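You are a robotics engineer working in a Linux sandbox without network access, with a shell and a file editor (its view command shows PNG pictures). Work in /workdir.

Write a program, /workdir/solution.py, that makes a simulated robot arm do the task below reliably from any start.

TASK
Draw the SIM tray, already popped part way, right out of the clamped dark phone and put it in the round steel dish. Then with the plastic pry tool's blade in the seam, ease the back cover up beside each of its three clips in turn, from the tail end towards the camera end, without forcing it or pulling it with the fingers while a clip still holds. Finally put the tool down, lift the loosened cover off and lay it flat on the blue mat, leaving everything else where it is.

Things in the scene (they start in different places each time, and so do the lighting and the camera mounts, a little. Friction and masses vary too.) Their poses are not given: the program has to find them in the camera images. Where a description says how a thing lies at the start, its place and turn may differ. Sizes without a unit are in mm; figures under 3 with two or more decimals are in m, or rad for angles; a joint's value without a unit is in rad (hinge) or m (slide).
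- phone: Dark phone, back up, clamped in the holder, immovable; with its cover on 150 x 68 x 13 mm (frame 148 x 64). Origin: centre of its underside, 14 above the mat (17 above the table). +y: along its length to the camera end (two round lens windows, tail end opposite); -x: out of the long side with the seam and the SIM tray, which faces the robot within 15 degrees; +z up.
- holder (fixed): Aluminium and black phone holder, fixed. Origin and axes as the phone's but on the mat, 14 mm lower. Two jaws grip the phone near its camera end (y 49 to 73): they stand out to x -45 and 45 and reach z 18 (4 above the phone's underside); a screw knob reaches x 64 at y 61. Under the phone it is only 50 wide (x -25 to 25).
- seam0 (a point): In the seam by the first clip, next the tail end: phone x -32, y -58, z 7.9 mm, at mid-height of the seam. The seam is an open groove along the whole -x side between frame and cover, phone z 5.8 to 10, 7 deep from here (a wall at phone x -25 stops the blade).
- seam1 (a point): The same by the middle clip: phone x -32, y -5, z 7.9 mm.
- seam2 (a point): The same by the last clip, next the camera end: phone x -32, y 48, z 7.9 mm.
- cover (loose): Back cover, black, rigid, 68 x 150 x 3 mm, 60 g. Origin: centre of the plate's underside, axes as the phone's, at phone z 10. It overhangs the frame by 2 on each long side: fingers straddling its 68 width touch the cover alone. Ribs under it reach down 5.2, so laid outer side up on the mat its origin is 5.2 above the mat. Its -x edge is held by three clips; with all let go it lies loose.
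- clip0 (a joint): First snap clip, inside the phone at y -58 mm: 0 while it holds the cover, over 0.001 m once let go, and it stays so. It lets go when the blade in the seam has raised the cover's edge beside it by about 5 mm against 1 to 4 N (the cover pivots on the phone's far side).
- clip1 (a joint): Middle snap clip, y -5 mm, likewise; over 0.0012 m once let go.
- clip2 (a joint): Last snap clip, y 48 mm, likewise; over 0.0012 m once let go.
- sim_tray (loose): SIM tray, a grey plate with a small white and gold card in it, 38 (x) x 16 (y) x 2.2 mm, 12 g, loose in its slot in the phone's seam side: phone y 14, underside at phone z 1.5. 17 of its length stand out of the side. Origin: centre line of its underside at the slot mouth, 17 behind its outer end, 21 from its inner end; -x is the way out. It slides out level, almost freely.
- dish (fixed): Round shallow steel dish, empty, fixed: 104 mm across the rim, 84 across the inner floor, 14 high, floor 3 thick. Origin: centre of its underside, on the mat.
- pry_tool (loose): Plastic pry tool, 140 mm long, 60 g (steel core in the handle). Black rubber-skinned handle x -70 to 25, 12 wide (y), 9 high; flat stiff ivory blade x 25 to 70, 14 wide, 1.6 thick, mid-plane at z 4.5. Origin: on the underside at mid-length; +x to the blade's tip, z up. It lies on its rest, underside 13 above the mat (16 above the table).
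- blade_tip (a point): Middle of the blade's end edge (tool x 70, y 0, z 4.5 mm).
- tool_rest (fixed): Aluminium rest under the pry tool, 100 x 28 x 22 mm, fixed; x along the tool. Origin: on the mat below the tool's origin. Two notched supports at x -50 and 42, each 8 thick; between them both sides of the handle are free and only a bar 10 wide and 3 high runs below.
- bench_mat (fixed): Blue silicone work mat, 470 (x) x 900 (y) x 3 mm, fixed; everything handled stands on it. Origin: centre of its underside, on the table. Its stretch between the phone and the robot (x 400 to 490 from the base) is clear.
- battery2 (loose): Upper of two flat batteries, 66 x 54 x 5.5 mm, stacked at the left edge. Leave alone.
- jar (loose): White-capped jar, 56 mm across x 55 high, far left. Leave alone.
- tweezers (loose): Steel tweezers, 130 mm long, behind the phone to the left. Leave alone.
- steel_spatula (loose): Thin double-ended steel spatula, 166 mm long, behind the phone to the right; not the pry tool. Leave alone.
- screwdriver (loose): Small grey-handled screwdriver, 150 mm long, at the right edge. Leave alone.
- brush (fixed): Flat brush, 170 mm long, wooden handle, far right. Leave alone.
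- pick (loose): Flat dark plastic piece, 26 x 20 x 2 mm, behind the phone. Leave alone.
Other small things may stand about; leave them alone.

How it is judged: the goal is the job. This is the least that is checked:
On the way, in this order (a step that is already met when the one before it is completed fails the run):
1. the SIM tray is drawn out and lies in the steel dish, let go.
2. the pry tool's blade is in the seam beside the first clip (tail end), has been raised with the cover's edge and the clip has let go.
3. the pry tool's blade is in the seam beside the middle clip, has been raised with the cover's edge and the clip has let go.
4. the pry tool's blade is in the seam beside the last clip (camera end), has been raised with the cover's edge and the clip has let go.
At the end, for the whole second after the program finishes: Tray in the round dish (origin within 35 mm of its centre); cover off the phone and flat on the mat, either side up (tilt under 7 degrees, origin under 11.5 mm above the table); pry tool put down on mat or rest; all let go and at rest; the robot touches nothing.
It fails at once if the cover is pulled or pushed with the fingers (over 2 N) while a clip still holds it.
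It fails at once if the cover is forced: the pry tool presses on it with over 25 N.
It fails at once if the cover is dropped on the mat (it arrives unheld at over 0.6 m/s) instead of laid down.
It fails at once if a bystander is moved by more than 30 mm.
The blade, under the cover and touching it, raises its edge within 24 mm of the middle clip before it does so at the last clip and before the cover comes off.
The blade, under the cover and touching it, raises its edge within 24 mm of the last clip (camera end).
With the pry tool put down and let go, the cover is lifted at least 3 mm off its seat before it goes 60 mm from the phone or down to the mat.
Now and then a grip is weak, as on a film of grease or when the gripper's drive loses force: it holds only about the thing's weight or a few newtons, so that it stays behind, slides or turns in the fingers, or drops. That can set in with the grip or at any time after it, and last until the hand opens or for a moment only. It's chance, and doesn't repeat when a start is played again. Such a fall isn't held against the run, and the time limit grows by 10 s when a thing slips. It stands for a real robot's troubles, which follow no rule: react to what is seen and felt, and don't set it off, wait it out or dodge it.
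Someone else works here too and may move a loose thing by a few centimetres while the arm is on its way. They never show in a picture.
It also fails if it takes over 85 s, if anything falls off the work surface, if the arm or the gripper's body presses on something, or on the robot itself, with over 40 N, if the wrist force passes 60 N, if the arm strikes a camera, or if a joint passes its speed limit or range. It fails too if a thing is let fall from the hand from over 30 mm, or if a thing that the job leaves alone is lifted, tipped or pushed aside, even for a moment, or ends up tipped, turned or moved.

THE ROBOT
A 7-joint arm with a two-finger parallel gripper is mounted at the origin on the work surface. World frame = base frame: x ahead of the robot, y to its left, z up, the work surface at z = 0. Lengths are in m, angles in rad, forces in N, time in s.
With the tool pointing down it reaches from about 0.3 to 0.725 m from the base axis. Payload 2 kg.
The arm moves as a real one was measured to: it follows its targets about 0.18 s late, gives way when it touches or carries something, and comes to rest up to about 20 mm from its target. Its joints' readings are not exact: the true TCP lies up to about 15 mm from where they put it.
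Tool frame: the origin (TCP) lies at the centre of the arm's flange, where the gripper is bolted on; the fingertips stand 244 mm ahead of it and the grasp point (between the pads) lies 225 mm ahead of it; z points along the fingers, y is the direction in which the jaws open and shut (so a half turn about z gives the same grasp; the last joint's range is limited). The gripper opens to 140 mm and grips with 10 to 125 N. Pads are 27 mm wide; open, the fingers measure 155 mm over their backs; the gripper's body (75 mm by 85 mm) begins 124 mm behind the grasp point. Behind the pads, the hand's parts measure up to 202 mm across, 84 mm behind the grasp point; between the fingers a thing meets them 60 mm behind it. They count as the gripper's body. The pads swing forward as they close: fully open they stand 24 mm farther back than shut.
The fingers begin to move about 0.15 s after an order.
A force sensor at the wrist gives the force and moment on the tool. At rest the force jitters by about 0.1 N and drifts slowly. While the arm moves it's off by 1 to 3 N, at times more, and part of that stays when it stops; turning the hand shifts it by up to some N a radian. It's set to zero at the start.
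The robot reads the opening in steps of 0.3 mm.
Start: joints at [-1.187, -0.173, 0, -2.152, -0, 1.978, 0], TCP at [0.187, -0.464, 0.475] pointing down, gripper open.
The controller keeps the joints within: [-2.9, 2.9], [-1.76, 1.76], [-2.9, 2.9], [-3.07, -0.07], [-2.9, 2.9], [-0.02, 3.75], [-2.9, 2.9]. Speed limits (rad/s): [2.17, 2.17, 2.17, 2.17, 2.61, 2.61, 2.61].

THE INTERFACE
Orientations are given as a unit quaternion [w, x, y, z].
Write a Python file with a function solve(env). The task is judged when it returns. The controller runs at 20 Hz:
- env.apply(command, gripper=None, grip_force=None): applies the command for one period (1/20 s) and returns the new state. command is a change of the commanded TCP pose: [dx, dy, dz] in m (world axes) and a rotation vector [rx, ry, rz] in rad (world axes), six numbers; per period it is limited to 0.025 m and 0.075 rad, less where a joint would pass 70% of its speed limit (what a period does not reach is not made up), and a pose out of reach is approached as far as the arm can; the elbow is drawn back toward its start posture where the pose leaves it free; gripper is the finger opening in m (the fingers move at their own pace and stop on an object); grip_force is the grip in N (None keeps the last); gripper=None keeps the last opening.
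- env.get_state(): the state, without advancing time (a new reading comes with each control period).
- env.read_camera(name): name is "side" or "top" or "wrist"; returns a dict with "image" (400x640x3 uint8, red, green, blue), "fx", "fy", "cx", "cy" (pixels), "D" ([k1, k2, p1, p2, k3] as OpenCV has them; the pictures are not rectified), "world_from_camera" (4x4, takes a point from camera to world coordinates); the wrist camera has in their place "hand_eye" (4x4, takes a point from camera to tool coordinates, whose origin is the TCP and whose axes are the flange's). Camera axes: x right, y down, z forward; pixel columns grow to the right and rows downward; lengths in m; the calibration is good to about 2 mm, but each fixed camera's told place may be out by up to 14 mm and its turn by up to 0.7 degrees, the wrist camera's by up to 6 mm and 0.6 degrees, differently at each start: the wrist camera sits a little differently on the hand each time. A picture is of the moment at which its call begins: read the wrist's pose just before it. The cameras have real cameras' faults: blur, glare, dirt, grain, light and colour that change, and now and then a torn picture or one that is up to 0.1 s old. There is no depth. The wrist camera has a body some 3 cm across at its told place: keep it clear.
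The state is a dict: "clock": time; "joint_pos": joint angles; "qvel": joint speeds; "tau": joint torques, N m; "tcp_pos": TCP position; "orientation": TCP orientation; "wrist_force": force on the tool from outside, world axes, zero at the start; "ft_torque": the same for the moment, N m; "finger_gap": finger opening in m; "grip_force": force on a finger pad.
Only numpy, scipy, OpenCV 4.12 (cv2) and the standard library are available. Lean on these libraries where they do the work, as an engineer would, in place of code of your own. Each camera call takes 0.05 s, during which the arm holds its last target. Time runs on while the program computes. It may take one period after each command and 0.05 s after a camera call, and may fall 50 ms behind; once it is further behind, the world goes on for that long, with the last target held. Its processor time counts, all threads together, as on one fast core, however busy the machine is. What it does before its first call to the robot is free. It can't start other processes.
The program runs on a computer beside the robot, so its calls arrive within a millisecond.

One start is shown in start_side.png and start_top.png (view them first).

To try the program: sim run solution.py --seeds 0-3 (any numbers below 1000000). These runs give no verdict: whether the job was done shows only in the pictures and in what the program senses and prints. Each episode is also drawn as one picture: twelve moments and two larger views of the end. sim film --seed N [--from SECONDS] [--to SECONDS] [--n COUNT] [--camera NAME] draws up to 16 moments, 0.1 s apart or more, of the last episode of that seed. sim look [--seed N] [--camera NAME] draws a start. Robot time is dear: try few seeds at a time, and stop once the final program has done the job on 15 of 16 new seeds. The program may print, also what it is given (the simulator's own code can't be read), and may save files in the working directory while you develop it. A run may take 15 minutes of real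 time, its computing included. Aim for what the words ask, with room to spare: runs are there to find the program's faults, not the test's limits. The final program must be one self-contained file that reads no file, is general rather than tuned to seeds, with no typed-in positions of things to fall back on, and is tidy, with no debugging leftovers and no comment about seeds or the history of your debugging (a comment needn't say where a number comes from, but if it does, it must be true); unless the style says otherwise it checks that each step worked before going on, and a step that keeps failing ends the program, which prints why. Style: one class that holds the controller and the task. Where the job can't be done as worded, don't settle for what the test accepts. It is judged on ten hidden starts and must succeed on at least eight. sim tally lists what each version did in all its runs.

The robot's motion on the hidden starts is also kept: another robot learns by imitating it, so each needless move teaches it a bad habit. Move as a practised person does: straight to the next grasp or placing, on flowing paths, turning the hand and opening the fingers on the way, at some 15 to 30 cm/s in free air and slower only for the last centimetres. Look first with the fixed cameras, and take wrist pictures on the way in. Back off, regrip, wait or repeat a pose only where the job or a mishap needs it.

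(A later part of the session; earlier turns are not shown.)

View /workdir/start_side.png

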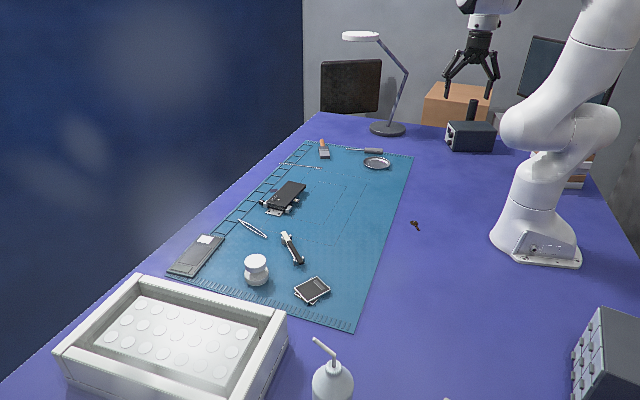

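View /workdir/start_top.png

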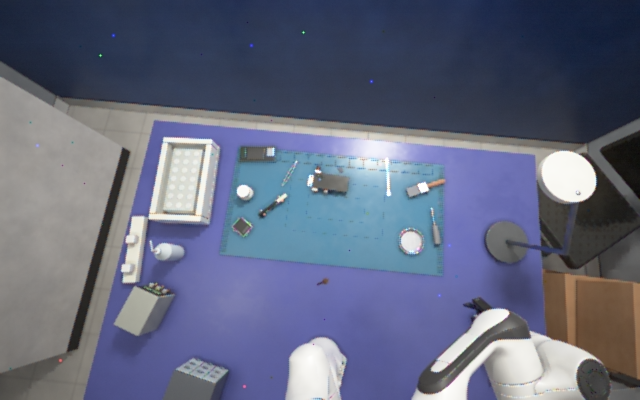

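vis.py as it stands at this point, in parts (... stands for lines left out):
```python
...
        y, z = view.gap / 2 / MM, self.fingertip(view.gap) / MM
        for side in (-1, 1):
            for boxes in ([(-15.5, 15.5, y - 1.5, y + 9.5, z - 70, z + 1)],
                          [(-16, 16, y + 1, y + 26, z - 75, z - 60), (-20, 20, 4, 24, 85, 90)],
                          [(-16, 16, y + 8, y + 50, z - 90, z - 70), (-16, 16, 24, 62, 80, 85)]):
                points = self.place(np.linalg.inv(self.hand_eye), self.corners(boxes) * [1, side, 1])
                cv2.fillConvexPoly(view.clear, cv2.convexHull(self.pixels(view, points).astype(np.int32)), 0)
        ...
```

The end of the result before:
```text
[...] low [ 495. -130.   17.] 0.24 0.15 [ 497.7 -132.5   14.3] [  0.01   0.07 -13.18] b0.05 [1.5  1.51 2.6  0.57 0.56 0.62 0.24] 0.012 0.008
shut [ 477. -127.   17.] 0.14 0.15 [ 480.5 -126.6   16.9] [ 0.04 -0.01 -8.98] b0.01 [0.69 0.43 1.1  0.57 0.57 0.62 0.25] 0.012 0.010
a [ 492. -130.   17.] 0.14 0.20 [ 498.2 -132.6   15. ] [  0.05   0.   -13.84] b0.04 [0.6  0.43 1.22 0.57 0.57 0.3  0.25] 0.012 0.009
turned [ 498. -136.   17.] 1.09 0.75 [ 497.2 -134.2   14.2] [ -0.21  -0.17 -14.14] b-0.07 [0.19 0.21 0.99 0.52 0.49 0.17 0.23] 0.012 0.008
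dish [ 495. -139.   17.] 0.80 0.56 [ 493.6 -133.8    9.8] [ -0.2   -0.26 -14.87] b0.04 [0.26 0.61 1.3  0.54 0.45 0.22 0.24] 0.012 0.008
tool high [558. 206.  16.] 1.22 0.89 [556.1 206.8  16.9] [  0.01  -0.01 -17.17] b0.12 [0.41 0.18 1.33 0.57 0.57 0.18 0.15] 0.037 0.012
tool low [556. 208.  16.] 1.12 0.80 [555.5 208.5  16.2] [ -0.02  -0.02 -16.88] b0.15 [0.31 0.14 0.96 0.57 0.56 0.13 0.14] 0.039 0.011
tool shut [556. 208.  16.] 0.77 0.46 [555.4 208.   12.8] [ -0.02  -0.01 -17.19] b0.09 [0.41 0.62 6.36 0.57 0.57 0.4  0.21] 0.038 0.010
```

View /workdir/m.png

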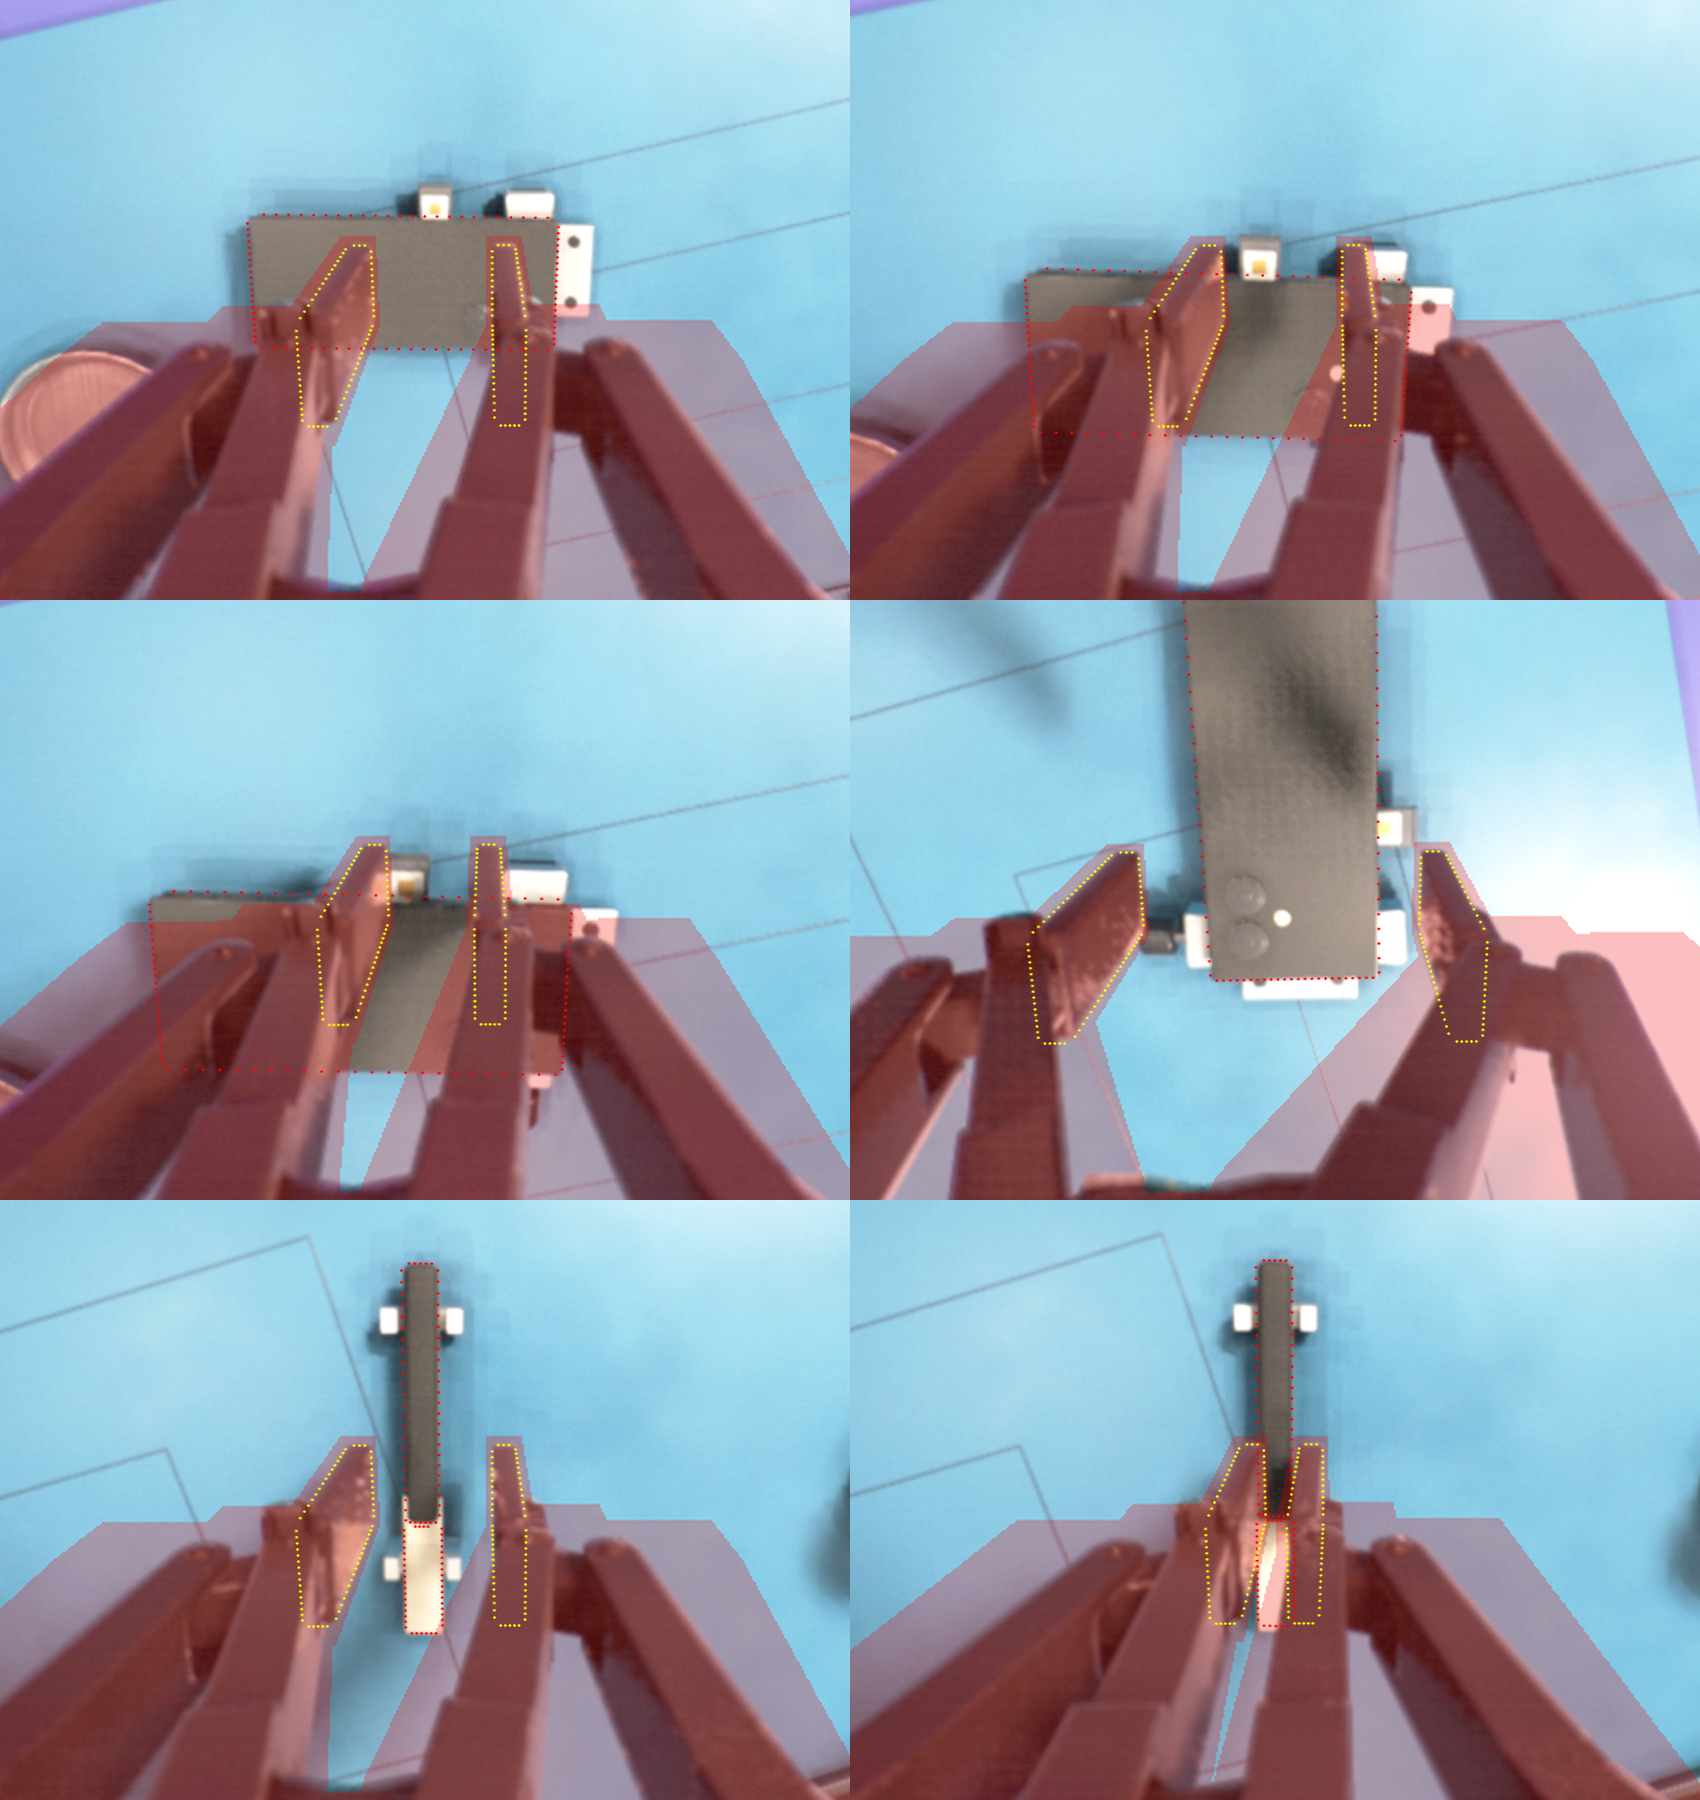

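```bash
cd /workdir; python3 - <<'E'
s=open('vis.py').read()
s=s.replace("""[(-16, 16, y + 1, y + 26, z - 75, z - 60), (-20, 20, 4, 24, 85, 90)],
                          [(-16, 16, y + 8, y + 50, z - 90, z - 70), (-16, 16, 24, 62, 80, 85)]""","""[(-17, 17, y + 3, y + 22, z - 70, z - 60), (-20, 20, 5, 22, 85, 90)],
                          [(-10, 10, y + 12, y + 42, z - 80, z - 70), (-10, 10, 30, 50 + y / 3, 80, 85)]""")
open('vis.py','w').write(s)
E
cat > task0.py <<'E'

class T(V):
    PERIOD = 0.05
    LINKS = [(0, .333, 0), (0, 0, -1), (0, .316, 1), (.0825, 0, 1), (-.0825, .384, -1), (0, 0, 1), (.088, 0, 1)]
    JOINT_STIFFNESS = np.diag([40.0, 30, 50, 25, 35, 25, 10])
    HAND_STIFFNESS = np.diag([350.0] * 3 + [7.5] * 3)
    JOINT_FRICTION = 0.8 * np.array([0.7, 1.1, 0.5, 0.95, 0.85, 0.5, 0.52])

    def __init__(self, env):
        super().__init__()
        cv2.setNumThreads(1)
        self.env = env
        self.state = env.get_state()
        self.command = self.tool_pose(self.state)
        self.trim = np.array([0, -0.6, -0.1, 0.4, 0, -0.1, -0.1])
        self.forces = [np.zeros(3)] * 4
        self.gap, self.grip = None, None
        self.halt()

    @property
    def now(self):
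        return self.state["clock"]

    @property
    def hand(self):
        return self.tool_pose(self.state)

    def here(self):
        return np.r_[self.place(self.hand, [0, 0, self.TIP]), self.yaw_of(self.hand)]

    def halt(self):
        self.goal, self.strokes = self.here(), []

    def reference(self, time):
        spot = self.goal.copy()
        for start, duration, change in self.strokes:
            u = min(max((time - start) / duration, 0), 1)
            spot -= change * (1 - u ** 3 * (10 - 15 * u + 6 * u * u))
        return spot

    def flange(self, time):
        x, y, z, yaw = self.reference(time)
        c, s = np.cos(yaw), np.sin(yaw)
        return np.array([[c, s, 0, x], [s, -c, 0, y], [0, 0, -1, z + self.TIP], [0, 0, 0, 1]])

    @staticmethod
    def twist(a, b):
        return np.r_[b[:3, 3] - a[:3, 3], Rotation.from_matrix(b[:3, :3] @ a[:3, :3].T).as_rotvec()]

    def displaced(self, pose, twist):
        moved = self.nudge(twist)
        moved[:3, :3] = moved[:3, :3] @ pose[:3, :3]
        moved[:3, 3] += pose[:3, 3]
        return moved

    def jacobian(self):
        frame, columns = np.eye(4), []
        for (a, d, bend), q in zip(self.LINKS, self.state["joint_pos"]):
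            c, s, straight = np.cos(q), np.sin(q), 1 - abs(bend)
            frame = frame @ np.array([[c, -s, 0, a], [s * straight, c * straight, -bend, -bend * d],
                                      [s * bend, c * bend, straight, straight * d], [0, 0, 0, 1]])
            columns.append(np.r_[np.cross(frame[:3, 2], self.state["tcp_pos"] - frame[:3, 3]), frame[:3, 2]])
        return np.array(columns).T

    def tick(self):
        self.state = self.env.get_state()
        t, jacobian = self.now, self.jacobian()
        inverse = np.linalg.pinv(jacobian)
        stiffness = self.JOINT_STIFFNESS + jacobian.T @ self.HAND_STIFFNESS @ jacobian
        error = inverse @ self.twist(self.hand, self.flange(t))
        speed = inverse @ self.twist(self.flange(t - 0.025), self.flange(t + 0.025)) / 0.05
        coming = inverse @ self.twist(self.flange(t + 0.05), self.flange(t + 0.15)) / 0.1
        lasting = np.sign(error) * np.clip(np.abs(error) - 1e-4, 0, 0.005)
        self.trim = np.clip(self.trim + 1.5 * self.PERIOD * np.diag(stiffness) * lasting, -3, 3)
        friction = self.JOINT_FRICTION * np.clip((error + 0.5 * coming) / 0.0013, -1, 1)
        offset = 1.2 * error + 0.12 * (speed - self.state["qvel"]) + np.linalg.solve(stiffness, self.trim + friction)
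        step = self.twist(self.command, self.displaced(self.flange(t + 0.21), jacobian @ offset))
        step /= max(1, np.linalg.norm(step[:3]) / 0.024, np.linalg.norm(step[3:]) / 0.07)
        self.command = self.displaced(self.command, step)
        self.state = self.env.apply(step, gripper=self.gap, grip_force=self.grip)
        self.forces = self.forces[1:] + [np.array(self.state["wrist_force"])]
        self.strokes = [s for s in self.strokes if s[0] + s[1] > t - 0.1]

    def shift(self, change, duration, delay=0.0):
        self.strokes.append((self.now + 0.08 + delay, duration, np.array(change, float)))
        self.goal = self.goal + change

    def aim(self, target, duration, delay=0.0):
        self.shift(target - self.goal, duration, delay)

    def remaining(self):
        return max([s[0] + s[1] - self.now for s in self.strokes], default=0.0)

    def run(self, left=0.0):
        while self.remaining() > left + 1e-6:
            self.tick()

    def wait(self, seconds):
        end = self.now + seconds
        while self.now < end - 1e-6:
            self.tick()

    def travel(self, target, height=None):
        change = target - self.goal
        duration = max(0.45 + np.linalg.norm(change[:3]) / 0.24, 0.4 + abs(change[3]) / 0.8)
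        rise = 0 if height is None else max(height - self.goal[2], 0)
        lead = 0.35 if rise > 0.005 else 0
        self.shift([0, 0, rise, 0], 0.55 + 4 * rise)
        self.shift(change * [1, 1, 0, 1], duration, lead)
        fall = change[2] - rise
        down = 0.55 + 7 * abs(fall)
        self.shift([0, 0, fall, 0], down, max(lead + duration + 0.15 - down, 0))

    def spot(self, pose, x, y, z, turn=0.0):
        return np.r_[self.place(pose, MM * np.array([x, y, z])), self.yaw_of(pose) + turn]

    def look(self, name="wrist"):
        state = self.env.get_state()
        view = self.develop(name, self.env.read_camera(name), state)
        self.state = self.env.get_state()
        return view

    def refine(self, view, pose, solids, reaches=(8, 4, 2)):
        parts = [(view, np.linalg.inv(view.pose) @ pose, s, k) for s, k in solids]
        motion, agreed = self.fit_edges(parts, [.005, .005, .008, .001, .001, .05], reaches)
        pose = pose @ motion
        pose = self.pose(pose[:3, 3], self.yaw_of(pose))
        print('  fit %.2f' % self.now, np.round(pose[:3, 3] * 1e3, 1), '%.2f a%.2f b%.2f' % (np.degrees(self.yaw_of(pose)), agreed, self.dbg[0][6]))
        return pose

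    def go(self):
        deg = np.radians
        top = self.look("top")
        al = lambda x, y: np.hypot(x, y) < .76
        phone = self.match(top, self.PHONE_PATTERN, [.55, 0, .025], [.22, .45], deg(np.arange(-18, 19, 6)), .004, al)[0]
        tool = self.match(top, self.TOOL_PATTERN, [.55, 0, .022], [.22, .45], deg(np.arange(-60, 61, 6)), .004, al)[0]
        dish = self.match(top, self.DISH_PATTERN, [.55, 0, .012], [.22, .45], [0], .004, al)[0]
        phone[2, 3] = .017; tool[2, 3] = .016
        self.state = self.env.get_state()
        self.travel(self.spot(phone, -53.5, 14, 60))
        self.run(0.8)
        v = self.look(); views = [v]
        phone = self.match(v, self.PHONE_PATTERN, phone[:3, 3] + [0, 0, .011], .036, self.yaw_of(phone) + deg(np.arange(-6, 7, 3)), .003)[0]
        phone[2, 3] = .017
        PS = [(self.PHONE_SOLID, None)]
        phone = self.refine(v, phone, PS)
        self.aim(self.spot(phone, -53.5, 14, 60), .7)
        self.run(0.1)
        for i in range(3):
            views.append(self.look()); self.tick()
        print('cal', self.calibrate(views[1:]), np.round(self.dbg[0] * [1e3, 1e3, 1e3, 57, 57, 57, 1], 2))
        for v in views[1:]:
            v.pose = v.hand @ self.hand_eye
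            phone = self.refine(v, phone, PS)
        self.state = self.env.get_state()
        self.gap, self.grip = .03, 30
        self.aim(self.spot(phone, -53.5, 14, 60), .5)
        self.aim(self.spot(phone, -53.5, 14, -3), 1.2)
        self.run(); self.look()
        self.gap = 0; self.wait(.5); print('tray', self.state['finger_gap'], self.state['grip_force'], self.forces[-1])
        self.halt()
        self.aim(self.spot(phone, -53.5 - 28, 14, -3), .9); self.run(.15)
        dish = self.pose(np.r_[dish[:2, 3], phone[2, 3] - .014], self.yaw_of(phone))
        self.travel(self.spot(dish, -16, 0, 40), .055)
        self.run(.5); v = self.look()
        d, s = self.match(v, self.DISH_PATTERN, dish[:3, 3] + [0, 0, .012], .036, [0], .003); dish[:2, 3] = d[:2, 3]; print('dish', d[:3, 3], s)
        self.aim(self.spot(dish, -16, 0, 40), .5)
        self.aim(self.spot(dish, -16, 0, 6), .9, .2); self.run()
        self.gap = .032; self.wait(.35)
        self.travel(self.spot(tool, -5, 0, 45), .075)
        self.run(self.remaining() - .6); self.look(); self.gap = .045
        self.run(.7); v = self.look()
        tool, s = self.match(v, self.TOOL_PATTERN, tool[:3, 3] + [0, 0, .006], .06, self.yaw_of(tool) + deg(np.arange(-8, 9, 4)), .0025); tool[2, 3] = .016
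        TS = [(self.HANDLE_SOLID, lambda p: p[:, 0] < 15), (self.BLADE_SOLID, lambda p: p[:, 0] > 50)]
        tool = self.refine(v, tool, TS)
        self.aim(self.spot(tool, -5, 0, 45), .6); self.run(.1)
        for i in range(2):
            tool = self.refine(self.look(), tool, TS); self.tick()
        self.gap = .03
        self.aim(self.spot(tool, -5, 0, -2), 1.0); self.run()
        self.gap, self.grip = 0, 80; self.wait(.55); print('tool', self.state['finger_gap'], self.state['grip_force'], self.forces[-1])
        tip = self.place(np.linalg.inv(self.hand), self.place(tool, [.07, 0, .0045])); tip[1] = 0; print('tip', tip)
        home = self.here(); self.halt(); self.look()
        bl = lambda x, y, z: self.spot(phone, x - tip[0] / MM, y, z + (tip[2] - self.TIP) / MM)
        rel = lambda: self.place(np.linalg.inv(phone), self.place(self.hand, tip)) / MM
        self.travel(bl(-44, -58, 7.9), .05); self.run(.5); self.look(); self.run()
        def show(n=1):
            while self.remaining() > 0:
                self.tick(); print('%.2f' % self.now, np.round(rel(), 2), np.round(phone[:3, :3].T @ (self.forces[-1] - f0), 2), np.round(phone[:3, :3].T @ (self.state['ft_torque'] - m0), 3))
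                if np.linalg.norm(self.forces[-1] - f0) > 7: self.halt(); return True
        self.wait(.2); f0 = np.mean(self.forces, 0); m0 = self.state['ft_torque']
        self.aim(bl(-27.5, -58, 7.9), 1.5)
        if show(): return
        for y in (-58, -5, 48):
            if y != -58: self.aim(bl(-27.5, y, 7.9), 1.2); show()
            self.look()
            self.aim(bl(-27.5, y, 16.5), 1.8); show(); self.look()
            self.aim(bl(-27.5, y, 7.9), .8); show()
        self.aim(bl(-45, 48, 7.9), .7); self.run(.2)
        self.travel(home + [0, 0, .015, 0], .055); self.run(.2); self.aim(home, .8); self.run(); self.gap = .03; self.wait(.35)
        turn = deg(90) if self.goal[3] > self.yaw_of(phone) else -deg(90)
        self.travel(self.spot(phone, 0, 0, 55, turn), .075); self.wait(.7); self.gap = .1; self.run(.1)
        cover = phone @ self.pose([0, 0, .01])
        for i in range(2):
            v = self.look(); cover = self.refine(v, cover, [(self.COVER_SOLID, None)]); self.refine(v, phone, PS); self.tick()


def solve(env):
    T(env).go()
E
cat > wrap.py <<'E'

import pickle as _pk, time as _tm, traceback as _tb
_solve = solve
class _Env:
    def __init__(s, e): s.e = e; s.log = []; s.pics = []
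    def get_state(s): return s.e.get_state()
    def apply(s, c, gripper=None, grip_force=None):
        r = s.e.apply(c, gripper=gripper, grip_force=grip_force); s.log.append((r, np.array(c), gripper)); return r
    def read_camera(s, n):
        st = s.e.get_state(); r = s.e.read_camera(n); s.pics.append((n, st, r)); return r
def solve(env):
    np.set_printoptions(precision=4, suppress=True, linewidth=160)
    e = _Env(env)
    try: _solve(e)
    except Exception: print(_tb.format_exc())
    _pk.dump((e.log, e.pics), open('d/run_%d.pkl' % int(_tm.time() * 1000), 'wb'))
E
cat vis.py task0.py wrap.py > dev.py; sim run dev.py --seeds 0; mv d/run_* d/r0.pkl
```

```text
seed 0: ran (38.33 s, 0.08 s of it while the program computed)
  peaks (forces smoothed over 0.04 s; joint_speed as a share of its limit): {'wrist_N': 7.44, 'joint_speed': 0.43}
  printed:
      fit 2.08 [ 499.2 -137.    14.4] -13.64 a0.69 b0.04
    cal 0.9138576779026217 [ 2.06 -2.1  -0.05 -0.29  0.16 -0.17  0.92]
      fit 3.08 [ 497.4 -133.3   16. ] -13.93 a0.80 b0.22
      fit 3.08 [ 497.2 -133.2   16.3] -13.89 a0.80 b0.30
      fit 3.08 [ 497.2 -133.2   16. ] -14.04 a0.81 b0.30
    tray 0.012834 29.09927408443764 [0.0941 6.294  0.4453]
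    dish [ 0.537 -0.319  0.014] 0.45929983
      fit 11.63 [555.1 206.1  17.5] -17.85 a0.47 b0.01
      fit 12.28 [555.8 208.2  17.3] -17.16 a0.76 b0.07
      fit 12.38 [555.8 208.1  17.2] -17.20 a0.75 b0.03
    tool 0.006417 80.09691842566099 [-0.7311 -0.2086 -0.2283]
    tip [0.0753 0.     0.237 ]
    17.18 [-44.71 -56.21   8.5 ] [-0.66  0.99 -0.91] [ 0.124  0.005 -0.002]
    17.23 [-44.45 -54.13   8.53] [ 0.53  1.09 -0.79] [ 0.192 -0.05   0.018]
    17.28 [-44.3  -53.38   8.57] [ 0.15  2.08 -0.81] [ 0.297 -0.053  0.012]
    17.33 [-44.48 -55.01   8.58] [ 0.21  1.63 -1.18] [ 0.266 -0.038 -0.007]
    17.38 [-44.84 -58.23   8.58] [-0.04 -0.03 -1.5 ] [ 0.075 -0.014 -0.029]
    17.43 [-45.04 -60.76   8.64] [-0.56 -0.88 -1.65] [-0.062  0.026 -0.02 ]
    17.48 [-44.8  -61.35   8.76] [-0.27 -1.16 -1.3 ] [-0.171  0.045 -0.011]
    17.53 [-43.97 -59.53   8.93] [-0.16  0.01 -2.2 ] [-0.095  0.021  0.011]
    17.58 [-42.74 -56.35   9.03] [ 0.08  1.11 -1.33] [ 0.115 -0.012 -0.002]
    17.63 [-41.53 -53.68   8.97] [ 0.1   2.86 -1.29] [ 0.275 -0.047  0.002]
    17.68 [-40.72 -52.7    8.69] [-0.46  2.49 -0.67] [ 0.327 -0.04   0.015]
    17.73 [-40.23 -53.63   8.33] [-0.58  2.17 -0.97] [ 0.28  -0.023  0.009]
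    17.78 [-39.8  -56.26   8.09] [-0.41  0.85 -0.87] [ 0.156 -0.014  0.013]
    17.83 [-39.27 -59.89   8.05] [-0.06  0.09 -0.67] [-0.032  0.007  0.016]
    17.88 [-38.41 -62.37   8.21] [-0.11 -0.97 -1.01] [-0.196  0.021 -0.023]
    17.93 [-37.12 -61.63   8.45] [-0.6  -0.83 -0.28] [-0.162  0.015 -0.013]
    17.98 [-35.51 -58.43   8.66] [-1.39  0.59 -0.55] [ 0.057 -0.024 -0.014]
    18.03 [-33.96 -54.94   8.7 ] [-0.37  1.45 -0.62] [ 0.256 -0.059  0.009]
    18.08 [-32.72 -53.01   8.52] [ 0.33  2.76 -0.76] [ 0.336 -0.057 -0.01 ]
    18.13 [-31.88 -53.33   8.2 ] [-0.45  1.88 -0.95] [ 0.312 -0.044 -0.004]
    18.18 [-31.34 -55.75   7.86] [-0.35  0.51 -1.47] [ 0.203 -0.029  0.004]
    18.23 [-30.95 -59.25   7.65] [-0.42 -0.91 -1.53] [ 0.039 -0.016 -0.01 ]
    18.28 [-30.48 -62.09   7.64] [ 0.33 -0.94 -0.96] [-0.108 -0.006 -0.011]
    18.33 [-29.7  -62.75   7.84] [-0.01 -1.72 -0.34] [-0.193  0.013 -0.026]
    18.38 [-28.56 -60.41   8.13] [ 0.72 -0.16  0.31] [-0.051 -0.026 -0.007]
    18.43 [-27.42 -56.79   8.32] [-0.48  0.96 -0.17] [ 0.163 -0.066 -0.001]
    18.48 [-26.75 -54.07   8.27] [ 0.42  1.63 -1.16] [ 0.307 -0.078  0.003]
    18.53 [-26.7  -53.43   7.97] [ 0.08  2.32 -0.36] [ 0.338 -0.05   0.026]
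    18.58 [-27.05 -55.02   7.63] [-0.37  2.05 -0.65] [ 0.257 -0.033 -0.02 ]
    18.63 [-27.46 -57.78   7.47] [-0.53  1.27 -1.42] [ 0.109 -0.012  0.004]
    18.68 [-27.78 -60.6    7.56] [-0.52 -0.32 -0.65] [-0.047 -0.014  0.002]
    18.73 [-27.99 -62.17   7.59] [-0.3  -1.14 -0.69] [-0.142  0.002 -0.028]
    18.83 [-27.37 -58.78   7.62] [-0.69  1.21 -0.8 ] [ 0.017  0.001 -0.01 ]
    18.88 [-26.8  -55.43   7.66] [ 0.32  2.44 -0.73] [ 0.251 -0.053 -0.01 ]
    18.93 [-26.49 -53.32   7.67] [ 0.46  3.07 -1.15] [ 0.381 -0.085  0.021]
    18.98 [-26.57 -53.82   7.67] [ 0.33  2.   -1.08] [ 0.317 -0.049  0.002]
    19.03 [-27.   -56.4    7.66] [-0.31  1.29 -0.66] [ 0.194 -0.045  0.009]
    19.08 [-27.56 -59.97   7.66] [-0.75 -0.48 -1.68] [-0.001  0.003 -0.002]
    19.13 [-27.97 -62.56   7.65] [-0.61 -1.65 -0.73] [-0.115  0.019 -0.014]
    19.18 [-28.   -62.8    7.67] [-0.75 -1.35 -0.56] [-0.147  0.023 -0.021]
    19.23 [-27.6  -60.62   7.74] [-1.15 -0.24 -0.55] [-0.01   0.002 -0.011]
    19.28 [-27.06 -57.34   7.88] [-0.63  1.01 -1.3 ] [ 0.187 -0.042  0.002]
    19.33 [-26.75 -55.01   8.07] [-0.16  1.49 -1.56] [ 0.301 -0.048 -0.004]
    19.38 [-26.8  -54.49   8.32] [-0.11  1.27 -1.22] [ 0.235 -0.028  0.005]
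    19.43 [-27.06 -55.73   8.67] [-0.27  1.59 -0.94] [ 0.226 -0.029 -0.004]
    19.48 [-27.36 -57.97   9.15] [-0.5   0.08 -0.96] [ 0.067 -0.018 -0.005]
    19.53 [-27.55 -60.07   9.71] [-0.43 -0.57 -0.88] [-0.026 -0.01   0.007]
    19.58 [-27.63 -61.05  10.25] [ 0.09 -0.22 -1.28] [-0.024  0.061 -0.013]
    19.63 [-27.82 -60.51  10.5 ] [-0.51 -0.3  -1.37] [-0.169  0.032 -0.05 ]
    19.68 [-27.76 -58.74  10.66] [-0.45  0.38 -1.95] [-0.08   0.053 -0.042]
    19.73 [-27.52 -56.73  10.79] [-0.41  0.75 -1.53] [ 0.008  0.07  -0.058]
    19.78 [-27.31 -55.67  10.96] [ 0.02  1.27 -1.79] [ 0.062  0.084 -0.03 ]
    19.83 [-27.34 -56.01  11.22] [-0.06  1.39 -2.25] [ 0.356 -0.038  0.028]
    19.88 [-27.48 -56.98  11.71] [-0.28  0.88 -2.32] [ 0.304 -0.039  0.034]
    19.93 [-27.73 -58.23  12.38] [-0.01  0.45 -1.57] [ 0.169 -0.012  0.026]
    19.98 [-27.91 -59.2   13.2 ] [ 0.07 -0.   -1.36] [0.118 0.005 0.008]
    20.03 [-27.94 -59.43  14.03] [-0.25  0.17 -1.28] [ 0.046  0.063 -0.009]
    20.08 [-27.83 -59.06  14.72] [-0.23 -0.05 -1.67] [-0.047  0.064 -0.024]
    20.13 [-27.59 -58.1   15.21] [ 0.26  0.04 -1.11] [ 0.016  0.041 -0.021]
    20.18 [-27.33 -57.06  15.49] [-0.02  0.62 -0.94] [ 0.074  0.019 -0.023]
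    20.23 [-27.24 -56.5   15.6 ] [-0.04  0.97 -1.27] [ 0.117 -0.009 -0.012]
    20.28 [-27.38 -56.67  15.59] [ 0.09  0.89 -1.02] [ 0.22  -0.018  0.017]
    20.33 [-27.64 -57.48  15.61] [ 0.19  0.7  -1.3 ] [ 0.151 -0.015  0.006]
    20.38 [-27.84 -58.62  15.76] [ 0.14  0.39 -1.28] [ 0.1   -0.003  0.011]
    20.43 [-27.88 -59.55  16.04] [-0.07  0.31 -1.16] [ 0.074  0.004 -0.003]
    20.48 [-27.77 -59.69  16.37] [-0.11 -0.13 -1.11] [-0.033  0.013 -0.018]
    20.53 [-27.65 -59.1   16.6 ] [ 0.01 -0.2  -0.97] [-0.027  0.011 -0.028]
    20.58 [-27.52 -57.91  16.66] [ 0.3   0.48 -0.93] [ 0.051  0.024 -0.017]
    20.63 [-27.33 -56.74  16.67] [ 0.43  0.59 -1.4 ] [ 0.11  -0.026 -0.007]
    20.68 [-27.26 -56.27  16.68] [ 0.12  1.1  -1.41] [ 0.127  0.017 -0.01 ]
    20.78 [-27.48 -57.46  16.68] [-0.36  0.45 -0.83] [ 0.165 -0.033  0.007]
    20.83 [-27.7  -58.8   16.68] [-0.24  0.22 -0.78] [ 0.064 -0.001  0.004]
    20.88 [-27.85 -59.86  16.68] [-0.01 -0.08 -1.19] [ 0.04   0.012 -0.004]
    20.93 [-27.85 -60.03  16.68] [-0.33 -0.6  -1.38] [-0.056  0.029 -0.022]
    20.98 [-27.7  -59.11  16.65] [ 0.04 -0.52 -1.08] [-0.005  0.02  -0.014]
    21.03 [-27.55 -57.55  16.51] [-0.3   0.72 -0.97] [ 0.083 -0.014 -0.023]
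    21.08 [-27.62 -56.18  16.11] [ 0.48  0.92 -0.73] [ 0.177 -0.028 -0.   ]
    21.13 [-27.85 -55.77  15.4 ] [-0.07  1.15 -0.67] [ 0.092  0.013 -0.01 ]
    21.18 [-27.96 -56.3   14.43] [ 0.06  1.05 -0.65] [ 0.187 -0.007  0.005]
    21.23 [-27.85 -57.58  13.29] [ 0.98  0.67 -0.87] [ 0.136 -0.041  0.018]
    21.28 [-27.82 -58.95  11.97] [-0.17  1.01 -0.87] [ 0.07  -0.028 -0.   ]
    21.33 [-28.12 -59.5   10.51] [ 0.37  0.15 -1.08] [ 0.003 -0.05  -0.011]
    21.38 [-28.51 -59.12   9.2 ] [-0.48  0.29 -1.14] [ 0.031  0.005 -0.008]
    21.43 [-28.54 -58.05   8.37] [-0.33  0.78 -1.08] [ 0.1    0.011 -0.006]
    21.48 [-27.99 -56.91   8.13] [-0.28  0.82 -1.07] [ 0.156 -0.01  -0.003]
    21.53 [-27.25 -56.38   8.3 ] [-0.34  1.35 -0.75] [ 0.173 -0.065 -0.001]
    21.58 [-26.93 -56.63   8.46] [ 0.01  1.2  -0.88] [ 0.154 -0.083  0.002]
    21.63 [-27.06 -57.58   8.46] [ 0.13  1.06 -0.94] [ 0.127 -0.029 -0.001]
    21.68 [-27.24 -58.93   8.47] [-0.23  0.97 -0.95] [ 0.069  0.004 -0.01 ]
    21.73 [-27.38 -59.91   8.47] [-0.07  0.09 -0.68] [ 0.002 -0.012 -0.011]
    21.78 [-27.36 -59.78   8.47] [-0.02  0.38 -0.65] [-0.014 -0.013 -0.014]
    21.83 [-27.17 -58.39   8.46] [ 0.55  0.67 -0.52] [ 0.042 -0.001 -0.003]
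    21.88 [-26.88 -56.47   8.47] [ 0.11  0.56 -0.54] [ 0.113 -0.023  0.005]
    21.93 [-26.65 -54.85   8.45] [0.21 1.13 0.37] [ 0.151 -0.037  0.001]
    21.98 [-26.58 -53.71   8.36] [-0.25  0.61 -0.73] [ 0.119 -0.048 -0.008]
    22.03 [-26.72 -52.64   8.15] [-0.27  0.45 -0.4 ] [ 0.061 -0.03  -0.009]
    22.08 [-26.95 -51.09   7.88] [ 0.33 -0.42 -0.37] [ 0.015 -0.014 -0.013]
    22.13 [-27.09 -48.63   7.65] [-0.04 -0.67 -0.86] [-0.037 -0.008 -0.   ]
    22.18 [-26.97 -44.95   7.57] [-0.04 -0.18 -1.68] [-0.029 -0.006 -0.   ]
    22.23 [-26.63 -40.16   7.67] [-0.5  -0.6  -0.04] [ 0.039 -0.021 -0.009]
    22.28 [-26.34 -34.64   7.86] [ 0.01  0.85 -0.74] [ 0.139 -0.057 -0.006]
    22.33 [-26.38 -29.17   8.01] [ 0.96  2.29 -0.4 ] [ 0.208 -0.056  0.003]
    22.38 [-26.73 -24.63   8.09] [-0.15  2.15 -1.04] [ 0.233 -0.042  0.003]
    22.43 [-27.23 -21.5    8.11] [-0.3   1.65 -0.69] [ 0.177 -0.018  0.01 ]
    22.48 [-27.56 -19.35   8.15] [-0.74  0.19 -0.58] [0.093 0.008 0.002]
    22.53 [-27.55 -17.23   8.25] [-0.28  0.31 -0.67] [ 0.039 -0.001 -0.01 ]
    22.58 [-27.32 -14.34   8.33] [-0.73  0.04 -0.48] [ 0.037 -0.007 -0.01 ]
    22.63 [-27.09 -10.63   8.35] [-0.82 -0.35 -0.5 ] [ 0.1   -0.025 -0.009]
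    22.68 [-27.01  -6.95   8.31] [-0.23  0.67 -0.28] [ 0.188 -0.038  0.005]
    22.73 [-27.14  -4.45   8.16] [-0.3   1.65 -0.01] [ 0.258 -0.047  0.003]
    22.78 [-27.43  -3.72   7.94] [-0.08  1.48 -1.02] [ 0.236 -0.029 -0.009]
    22.83 [-27.66  -3.93   7.79] [-0.02  0.9  -0.93] [ 0.091 -0.001 -0.003]
    22.88 [-27.67  -4.06   7.78] [ 0.03  0.87 -0.55] [ 0.109 -0.042  0.004]
    22.93 [-27.67  -3.94   7.78] [-0.45  1.26 -0.53] [ 0.117 -0.041 -0.006]
    23.03 [-27.69  -4.06   7.79] [-0.33  0.47 -0.52] [ 0.095 -0.021 -0.007]
    23.08 [-27.7   -4.3    7.79] [-0.12  0.28 -0.48] [ 0.074 -0.045  0.003]
    23.13 [-27.7   -4.72   7.79] [ 0.01  0.44 -0.59] [ 0.066 -0.027 -0.001]
    23.18 [-27.7   -5.11   7.79] [-0.54  0.61 -1.11] [ 0.089 -0.002 -0.014]
    23.23 [-27.7   -5.24   7.79] [-0.16  0.79 -0.64] [ 0.113 -0.04  -0.001]
    23.28 [-27.69  -5.25   7.81] [-0.21  0.45 -0.75] [ 0.097 -0.023 -0.019]
    23.33 [-27.63  -4.98   7.91] [-0.08  0.85 -0.71] [ 0.092 -0.033  0.001]
    23.38 [-27.51  -4.7    8.09] [-0.1   0.48 -0.72] [ 0.092 -0.024  0.002]
    23.43 [-27.37  -4.66   8.32] [-0.09  0.66 -0.52] [ 0.093 -0.024 -0.002]
    23.48 [-27.22  -4.9    8.56] [ 0.01  0.85 -0.74] [ 0.113 -0.032  0.005]
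    23.53 [-27.06  -5.34   8.8 ] [-0.02  1.09 -1.14] [ 0.108 -0.018 -0.009]
    23.58 [-26.97  -5.54   9.02] [ 0.34  0.64 -0.88] [ 0.093 -0.038 -0.01 ]
    23.63 [-27.    -5.55   9.25] [ 0.19  0.5  -0.93] [ 0.079 -0.027 -0.021]
    23.68 [-27.16  -5.19   9.5 ] [-1.06  0.35 -0.7 ] [ 0.102 -0.011  0.006]
    23.73 [-27.32  -4.92   9.83] [-0.08  0.42 -0.7 ] [ 0.094 -0.022  0.002]
    23.78 [-27.44  -4.85  10.26] [ 0.34  0.86 -0.9 ] [ 0.094 -0.043 -0.006]
    23.83 [-27.42  -4.86  10.72] [ 0.43  0.71 -1.08] [ 0.1   -0.024 -0.004]
    23.88 [-27.43  -5.13  11.16] [ 0.14  0.75 -1.21] [ 0.158 -0.022  0.008]
    23.93 [-27.53  -5.4   11.52] [ 0.39  0.76 -1.34] [ 0.159 -0.03   0.006]
    23.98 [-27.62  -5.48  11.89] [ 0.15  0.59 -1.21] [ 0.119 -0.047 -0.003]
    24.03 [-27.62  -5.36  12.28] [-0.08  0.46 -1.76] [ 0.038 -0.078 -0.028]
    24.08 [-27.62  -5.09  12.67] [ 0.09  0.55 -1.76] [ 0.036 -0.025 -0.011]
    24.13 [-27.73  -4.97  13.  ] [ 0.15  0.67 -1.4 ] [ 0.081 -0.016  0.005]
    24.18 [-27.81  -4.98  13.38] [-0.06  0.61 -1.14] [ 0.097  0.015 -0.007]
    24.23 [-27.81  -5.03  13.82] [ 0.32  0.78 -1.11] [0.089 0.001 0.004]
    24.28 [-27.75  -5.21  14.31] [ 0.36  0.86 -0.94] [ 0.106 -0.013 -0.003]
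    24.33 [-27.62  -5.42  14.83] [-0.05  0.21 -0.68] [ 0.093 -0.019 -0.005]
    24.38 [-27.55  -5.5   15.29] [-0.08  0.46 -1.01] [ 0.111 -0.027 -0.003]
    24.43 [-27.57  -5.41  15.64] [ 0.05  0.2  -0.67] [ 0.078 -0.027 -0.016]
    24.48 [-27.68  -5.06  15.86] [-0.23  0.37 -1.12] [ 0.094 -0.015  0.004]
    24.53 [-27.73  -4.82  16.  ] [-0.12  0.42 -0.93] [ 0.086 -0.02  -0.004]
    24.58 [-27.67  -4.8   16.1 ] [-0.12  0.88 -0.93] [ 0.105  0.003 -0.004]
    24.63 [-27.64  -4.95  16.15] [-0.16  0.96 -1.13] [ 0.126 -0.011 -0.001]
    24.68 [-27.66  -5.3   16.18] [-0.44  0.89 -0.93] [ 0.114 -0.026  0.004]
    24.73 [-27.7   -5.56  16.19] [-0.45  0.42 -0.96] [ 0.106 -0.024 -0.003]
    24.78 [-27.77  -5.59  16.16] [-0.33  0.68 -1.07] [ 0.12  -0.043 -0.004]
    24.83 [-27.81  -5.44  16.14] [-0.14  0.62 -1.25] [ 0.056 -0.04  -0.018]
    24.88 [-27.8   -4.93  16.14] [-0.07  0.78 -1.05] [ 0.069 -0.038  0.001]
    24.98 [-27.79  -4.25  16.14] [-0.02  0.57 -1.05] [ 0.088 -0.041 -0.006]
    25.03 [-27.79  -4.31  16.14] [ 0.09  0.92 -1.28] [ 0.139 -0.033  0.003]
    25.08 [-27.8   -4.82  16.14] [ 0.08  0.95 -1.57] [ 0.129 -0.041  0.002]
    25.13 [-27.81  -5.55  16.15] [ 0.05  0.45 -1.24] [ 0.102 -0.027 -0.004]
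    25.18 [-27.83  -5.97  16.14] [-0.08  0.2  -1.25] [0.097 0.005 0.009]
    25.23 [-27.84  -5.9   16.12] [ 0.27  0.08 -1.  ] [ 0.063 -0.012 -0.01 ]
    25.28 [-27.94  -5.33  15.93] [ 0.28  0.12 -0.74] [ 0.066 -0.054 -0.014]
    25.33 [-28.06  -4.51  15.46] [-0.37  0.38 -0.88] [ 0.087 -0.039  0.001]
    25.38 [-28.05  -4.01  14.66] [-0.49  1.01 -0.82] [0.154 0.007 0.004]
    25.43 [-27.97  -4.15  13.5 ] [-0.29  0.91 -0.82] [ 0.138 -0.016  0.008]
    25.48 [-27.9   -4.72  12.1 ] [ 0.11  0.95 -0.93] [ 0.129 -0.038 -0.001]
    25.53 [-28.    -5.26  10.58] [ 0.28  0.15 -1.38] [ 0.097 -0.039 -0.008]
    25.58 [-28.25  -5.52   9.22] [ 0.76  0.15 -1.5 ] [ 0.061 -0.042 -0.011]
    25.63 [-28.46  -5.53   8.28] [-0.14  0.35 -1.13] [ 0.092 -0.006 -0.012]
    25.68 [-28.34  -5.3    7.91] [-0.68  0.47 -0.95] [ 0.095 -0.009 -0.005]
    25.73 [-27.92  -4.97   8.03] [-0.69  0.72 -0.41] [ 0.114 -0.03   0.008]
    25.78 [-27.52  -4.86   8.21] [-0.05  1.06 -0.53] [ 0.139 -0.043 -0.004]
    25.83 [-27.48  -4.91   8.23] [ 0.    0.5  -0.48] [ 0.114 -0.01   0.004]
    25.88 [-27.47  -5.16   8.24] [-0.06  0.57 -0.47] [ 0.092 -0.031 -0.003]
    25.93 [-27.48  -5.34   8.23] [ 0.07  0.49 -0.55] [ 0.096 -0.035 -0.017]
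    25.98 [-27.47  -5.29   8.23] [-0.22  0.47 -0.59] [ 0.075 -0.012 -0.001]
    26.03 [-27.46  -4.94   8.23] [ 0.04  0.13 -0.48] [ 0.071 -0.028 -0.005]
    26.08 [-27.44  -4.2    8.24] [-0.19  0.11 -0.08] [ 0.07  -0.042  0.001]
    26.13 [-27.42  -3.17   8.23] [ 0.28  0.13 -0.98] [ 0.058 -0.028  0.002]
    26.18 [-27.37  -1.85   8.24] [-0.3  -0.1  -1.08] [ 0.048 -0.018 -0.004]
    26.23 [-27.33  -0.07   8.24] [-0.22 -0.11 -0.84] [ 0.028 -0.028 -0.012]
    26.28 [-27.26   2.46   8.25] [-0.47  0.37 -0.64] [ 0.027 -0.027 -0.013]
    26.33 [-27.19   5.82   8.26] [ 0.59 -0.38 -0.58] [ 0.038 -0.023 -0.002]
    26.38 [-27.16   9.86   8.27] [ 0.53 -1.19 -0.75] [ 0.063 -0.028 -0.005]
    26.43 [-27.19  14.26   8.27] [ 0.6  -0.59 -0.93] [ 0.098 -0.031  0.   ]
    26.48 [-27.27  18.63   8.27] [ 0.25  0.91 -0.16] [ 0.123 -0.027 -0.002]
    26.53 [-27.4   22.73   8.26] [ 0.22  1.33 -1.6 ] [ 0.141 -0.023 -0.001]
    26.58 [-27.55  26.5    8.25] [ 0.22  0.3  -0.48] [ 0.119 -0.027 -0.004]
    26.63 [-27.74  30.09   8.23] [-0.7   1.3  -0.49] [ 0.105 -0.018 -0.003]
    26.68 [-27.94  33.59   8.2 ] [-0.62  1.09 -0.52] [ 0.101 -0.014  0.003]
    26.73 [-28.06  37.03   8.19] [-0.28 -0.18 -0.87] [ 0.109 -0.025 -0.007]
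    26.78 [-28.04  40.35   8.22] [-0.59  0.1  -0.93] [ 0.145 -0.016 -0.006]
    26.83 [-27.9   43.35   8.28] [-1.37  0.68 -1.2 ] [ 0.152 -0.032 -0.008]
    26.88 [-27.75  45.74   8.3 ] [-0.6   1.34 -0.87] [ 0.177 -0.035  0.004]
    26.93 [-27.68  47.22   8.24] [-0.02  1.4  -0.85] [ 0.192 -0.036  0.003]
    26.98 [-27.68  47.8    8.13] [-0.3   0.67 -0.78] [ 0.153 -0.033 -0.002]
    27.03 [-27.72  47.82   8.  ] [-0.    0.35 -0.58] [ 0.081 -0.033 -0.008]
    27.08 [-27.76  47.83   7.91] [ 0.14  0.65 -0.83] [ 0.112 -0.027 -0.01 ]
    27.13 [-27.77  47.83   7.9 ] [ 0.02  0.67 -0.8 ] [ 0.106 -0.024 -0.004]
    27.23 [-27.77  47.84   7.9 ] [-0.01  0.74 -0.96] [ 0.099 -0.031 -0.006]
    27.28 [-27.77  47.84   7.9 ] [ 0.01  0.69 -0.83] [ 0.1   -0.038 -0.002]
    27.33 [-27.77  47.84   7.9 ] [ 0.06  0.74 -0.95] [ 0.094 -0.036 -0.007]
    27.38 [-27.77  47.85   7.9 ] [-0.05  0.68 -0.92] [ 0.103 -0.03  -0.004]
    27.43 [-27.78  47.87   7.9 ] [ 0.13  0.68 -0.76] [ 0.097 -0.035 -0.01 ]
    27.48 [-27.78  47.93   7.9 ] [-0.02  0.71 -0.66] [ 0.097 -0.034 -0.007]
    27.53 [-27.77  48.03   7.91] [ 0.09  0.71 -0.72] [ 0.098 -0.017 -0.007]
    27.58 [-27.69  48.17   7.97] [-0.06  0.82 -0.8 ] [ 0.097 -0.02  -0.007]
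    27.63 [-27.46  48.3    8.13] [-0.27  0.81 -0.61] [ 0.105 -0.018  0.002]
    27.68 [-27.12  48.37   8.37] [-0.18  0.55 -1.26] [ 0.112 -0.025 -0.003]
    27.73 [-26.76  48.33   8.61] [-0.02  0.57 -0.91] [ 0.107 -0.032 -0.003]
    27.78 [-26.56  48.17   8.75] [-0.05  0.77 -0.58] [ 0.098 -0.054 -0.   ]
    27.83 [-26.7   47.92   8.74] [-0.25  0.68 -0.84] [ 0.098 -0.034 -0.006]
    27.88 [-27.    47.73   8.75] [-0.1   0.39 -1.1 ] [ 0.083 -0.019 -0.005]
    27.93 [-27.22  47.74   8.96] [-0.37  0.04 -1.01] [ 0.065 -0.    -0.004]
    27.98 [-27.24  48.01   9.44] [-0.13  0.27 -0.98] [ 0.082 -0.014 -0.006]
    28.03 [-27.1   48.45  10.12] [ 0.13  0.85 -0.45] [ 0.101 -0.026  0.003]
    28.08 [-27.03  48.77  10.82] [ 0.39  0.81 -0.87] [ 0.107 -0.019 -0.006]
    28.13 [-27.12  48.7   11.39] [ 0.03  1.34 -1.04] [ 0.171 -0.043  0.006]
    28.18 [-27.2   48.18  11.86] [-0.15  0.86 -1.38] [ 0.146 -0.031  0.004]
    28.23 [-27.14  47.39  12.3 ] [-0.39  0.58 -1.33] [ 0.125 -0.002  0.004]
    28.28 [-27.1   46.83  12.63] [-0.27  0.29 -1.04] [0.087 0.001 0.005]
    28.33 [-27.19  46.94  12.86] [-0.19  0.38 -1.05] [ 0.02   0.004 -0.013]
    28.38 [-27.3   47.76  13.14] [ 0.42  0.36 -1.01] [ 0.019 -0.044 -0.019]
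    28.43 [-27.44  48.97  13.52] [-0.56  0.12 -0.97] [ 0.06  -0.015 -0.018]
    28.48 [-27.57  49.86  13.99] [-0.39  0.84 -1.34] [ 0.138 -0.001 -0.004]
    28.53 [-27.63  49.77  14.53] [-0.26  1.01 -1.09] [ 0.204 -0.002  0.011]
    28.58 [-27.51  48.61  15.12] [ 0.43  0.95 -1.52] [0.16  0.013 0.009]
    28.63 [-27.3   46.98  15.63] [-0.02  0.56 -1.11] [ 0.124 -0.008  0.005]
    28.68 [-27.16  45.83  15.95] [ 0.26  0.07 -0.77] [ 0.016 -0.017 -0.012]
    28.73 [-27.24  45.89  16.03] [-0.15 -0.03 -1.1 ] [-0.032 -0.032 -0.019]
    28.78 [-27.46  47.19  15.98] [-0.4  -0.31 -0.75] [ 0.016 -0.038 -0.017]
    28.83 [-27.7   49.11  15.95] [-0.12 -0.05 -1.35] [ 0.096  0.004 -0.003]
    28.88 [-27.87  50.46  15.98] [-0.68  0.85 -1.05] [0.188 0.007 0.006]
    28.93 [-27.86  50.44  16.08] [ 0.05  1.31 -0.95] [0.183 0.006 0.004]
    28.98 [-27.73  49.35  16.23] [ 0.3   1.29 -1.16] [0.171 0.004 0.004]
    29.03 [-27.54  47.71  16.36] [-0.17  0.85 -0.8 ] [ 0.109 -0.003 -0.008]
    29.08 [-27.41  46.58  16.38] [-0.14  0.25 -1.03] [ 0.025  0.032 -0.006]
    29.18 [-27.42  47.23  16.38] [ 0.23 -0.15 -0.97] [ 0.038 -0.029 -0.013]
    29.23 [-27.51  48.3   16.38] [ 0.11  0.04 -1.53] [ 0.11  -0.013  0.001]
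    29.28 [-27.58  48.78  16.38] [-0.62  0.4  -1.26] [ 0.117 -0.016 -0.012]
    29.33 [-27.61  48.52  16.37] [ 0.    1.25 -0.61] [0.183 0.013 0.005]
    29.38 [-27.6   48.03  16.37] [-0.08  0.69 -0.99] [0.148 0.006 0.   ]
    29.43 [-27.62  47.67  16.29] [ 0.02  0.47 -0.61] [ 0.105 -0.015 -0.031]
    29.48 [-27.8   47.87  15.96] [ 0.14  0.93 -0.99] [ 0.079 -0.036 -0.002]
    29.53 [-28.04  48.05  15.31] [-0.61  1.1  -1.23] [0.065 0.009 0.   ]
    29.58 [-28.09  48.14  14.4 ] [-0.76  1.14 -0.76] [0.149 0.035 0.011]
    29.63 [-27.93  48.    13.25] [-0.41  0.86 -1.76] [ 0.118 -0.031  0.013]
    29.68 [-27.7   47.55  11.95] [-0.33  0.46 -1.54] [ 0.088 -0.039 -0.016]
    29.73 [-27.85  47.31  10.48] [-0.13  0.77 -1.29] [ 0.106 -0.066 -0.011]
    29.78 [-28.21  47.29   9.16] [-0.5   1.28 -0.59] [ 0.103 -0.018 -0.009]
    29.83 [-28.44  47.46   8.26] [-0.09  0.91 -1.23] [ 0.077 -0.008  0.005]
    29.88 [-28.23  47.95   7.92] [-0.02  0.7  -1.14] [ 0.107 -0.007  0.006]
    29.93 [-27.64  48.28   8.07] [ 0.    1.03 -0.89] [ 0.113 -0.044 -0.   ]
    29.98 [-27.2   48.38   8.28] [ 0.32  0.98 -0.69] [ 0.097 -0.073  0.004]
    30.03 [-27.18  48.22   8.29] [ 0.07  0.47 -0.84] [ 0.113 -0.042 -0.006]
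      fit 36.88 [ 496.8 -134.8   26.3] -14.15 a0.84 b0.02
      fit 36.88 [ 496.8 -134.8   16.3] -14.15 a0.84 b0.02
      fit 36.98 [ 496.8 -134.8   26.2] -14.13 a0.93 b-0.00
      fit 36.98 [ 496.8 -134.8   16.2] -14.13 a0.93 b0.00
seed 0 drawn, picture: /workdir/pics/film_17_0.png
1 run
```

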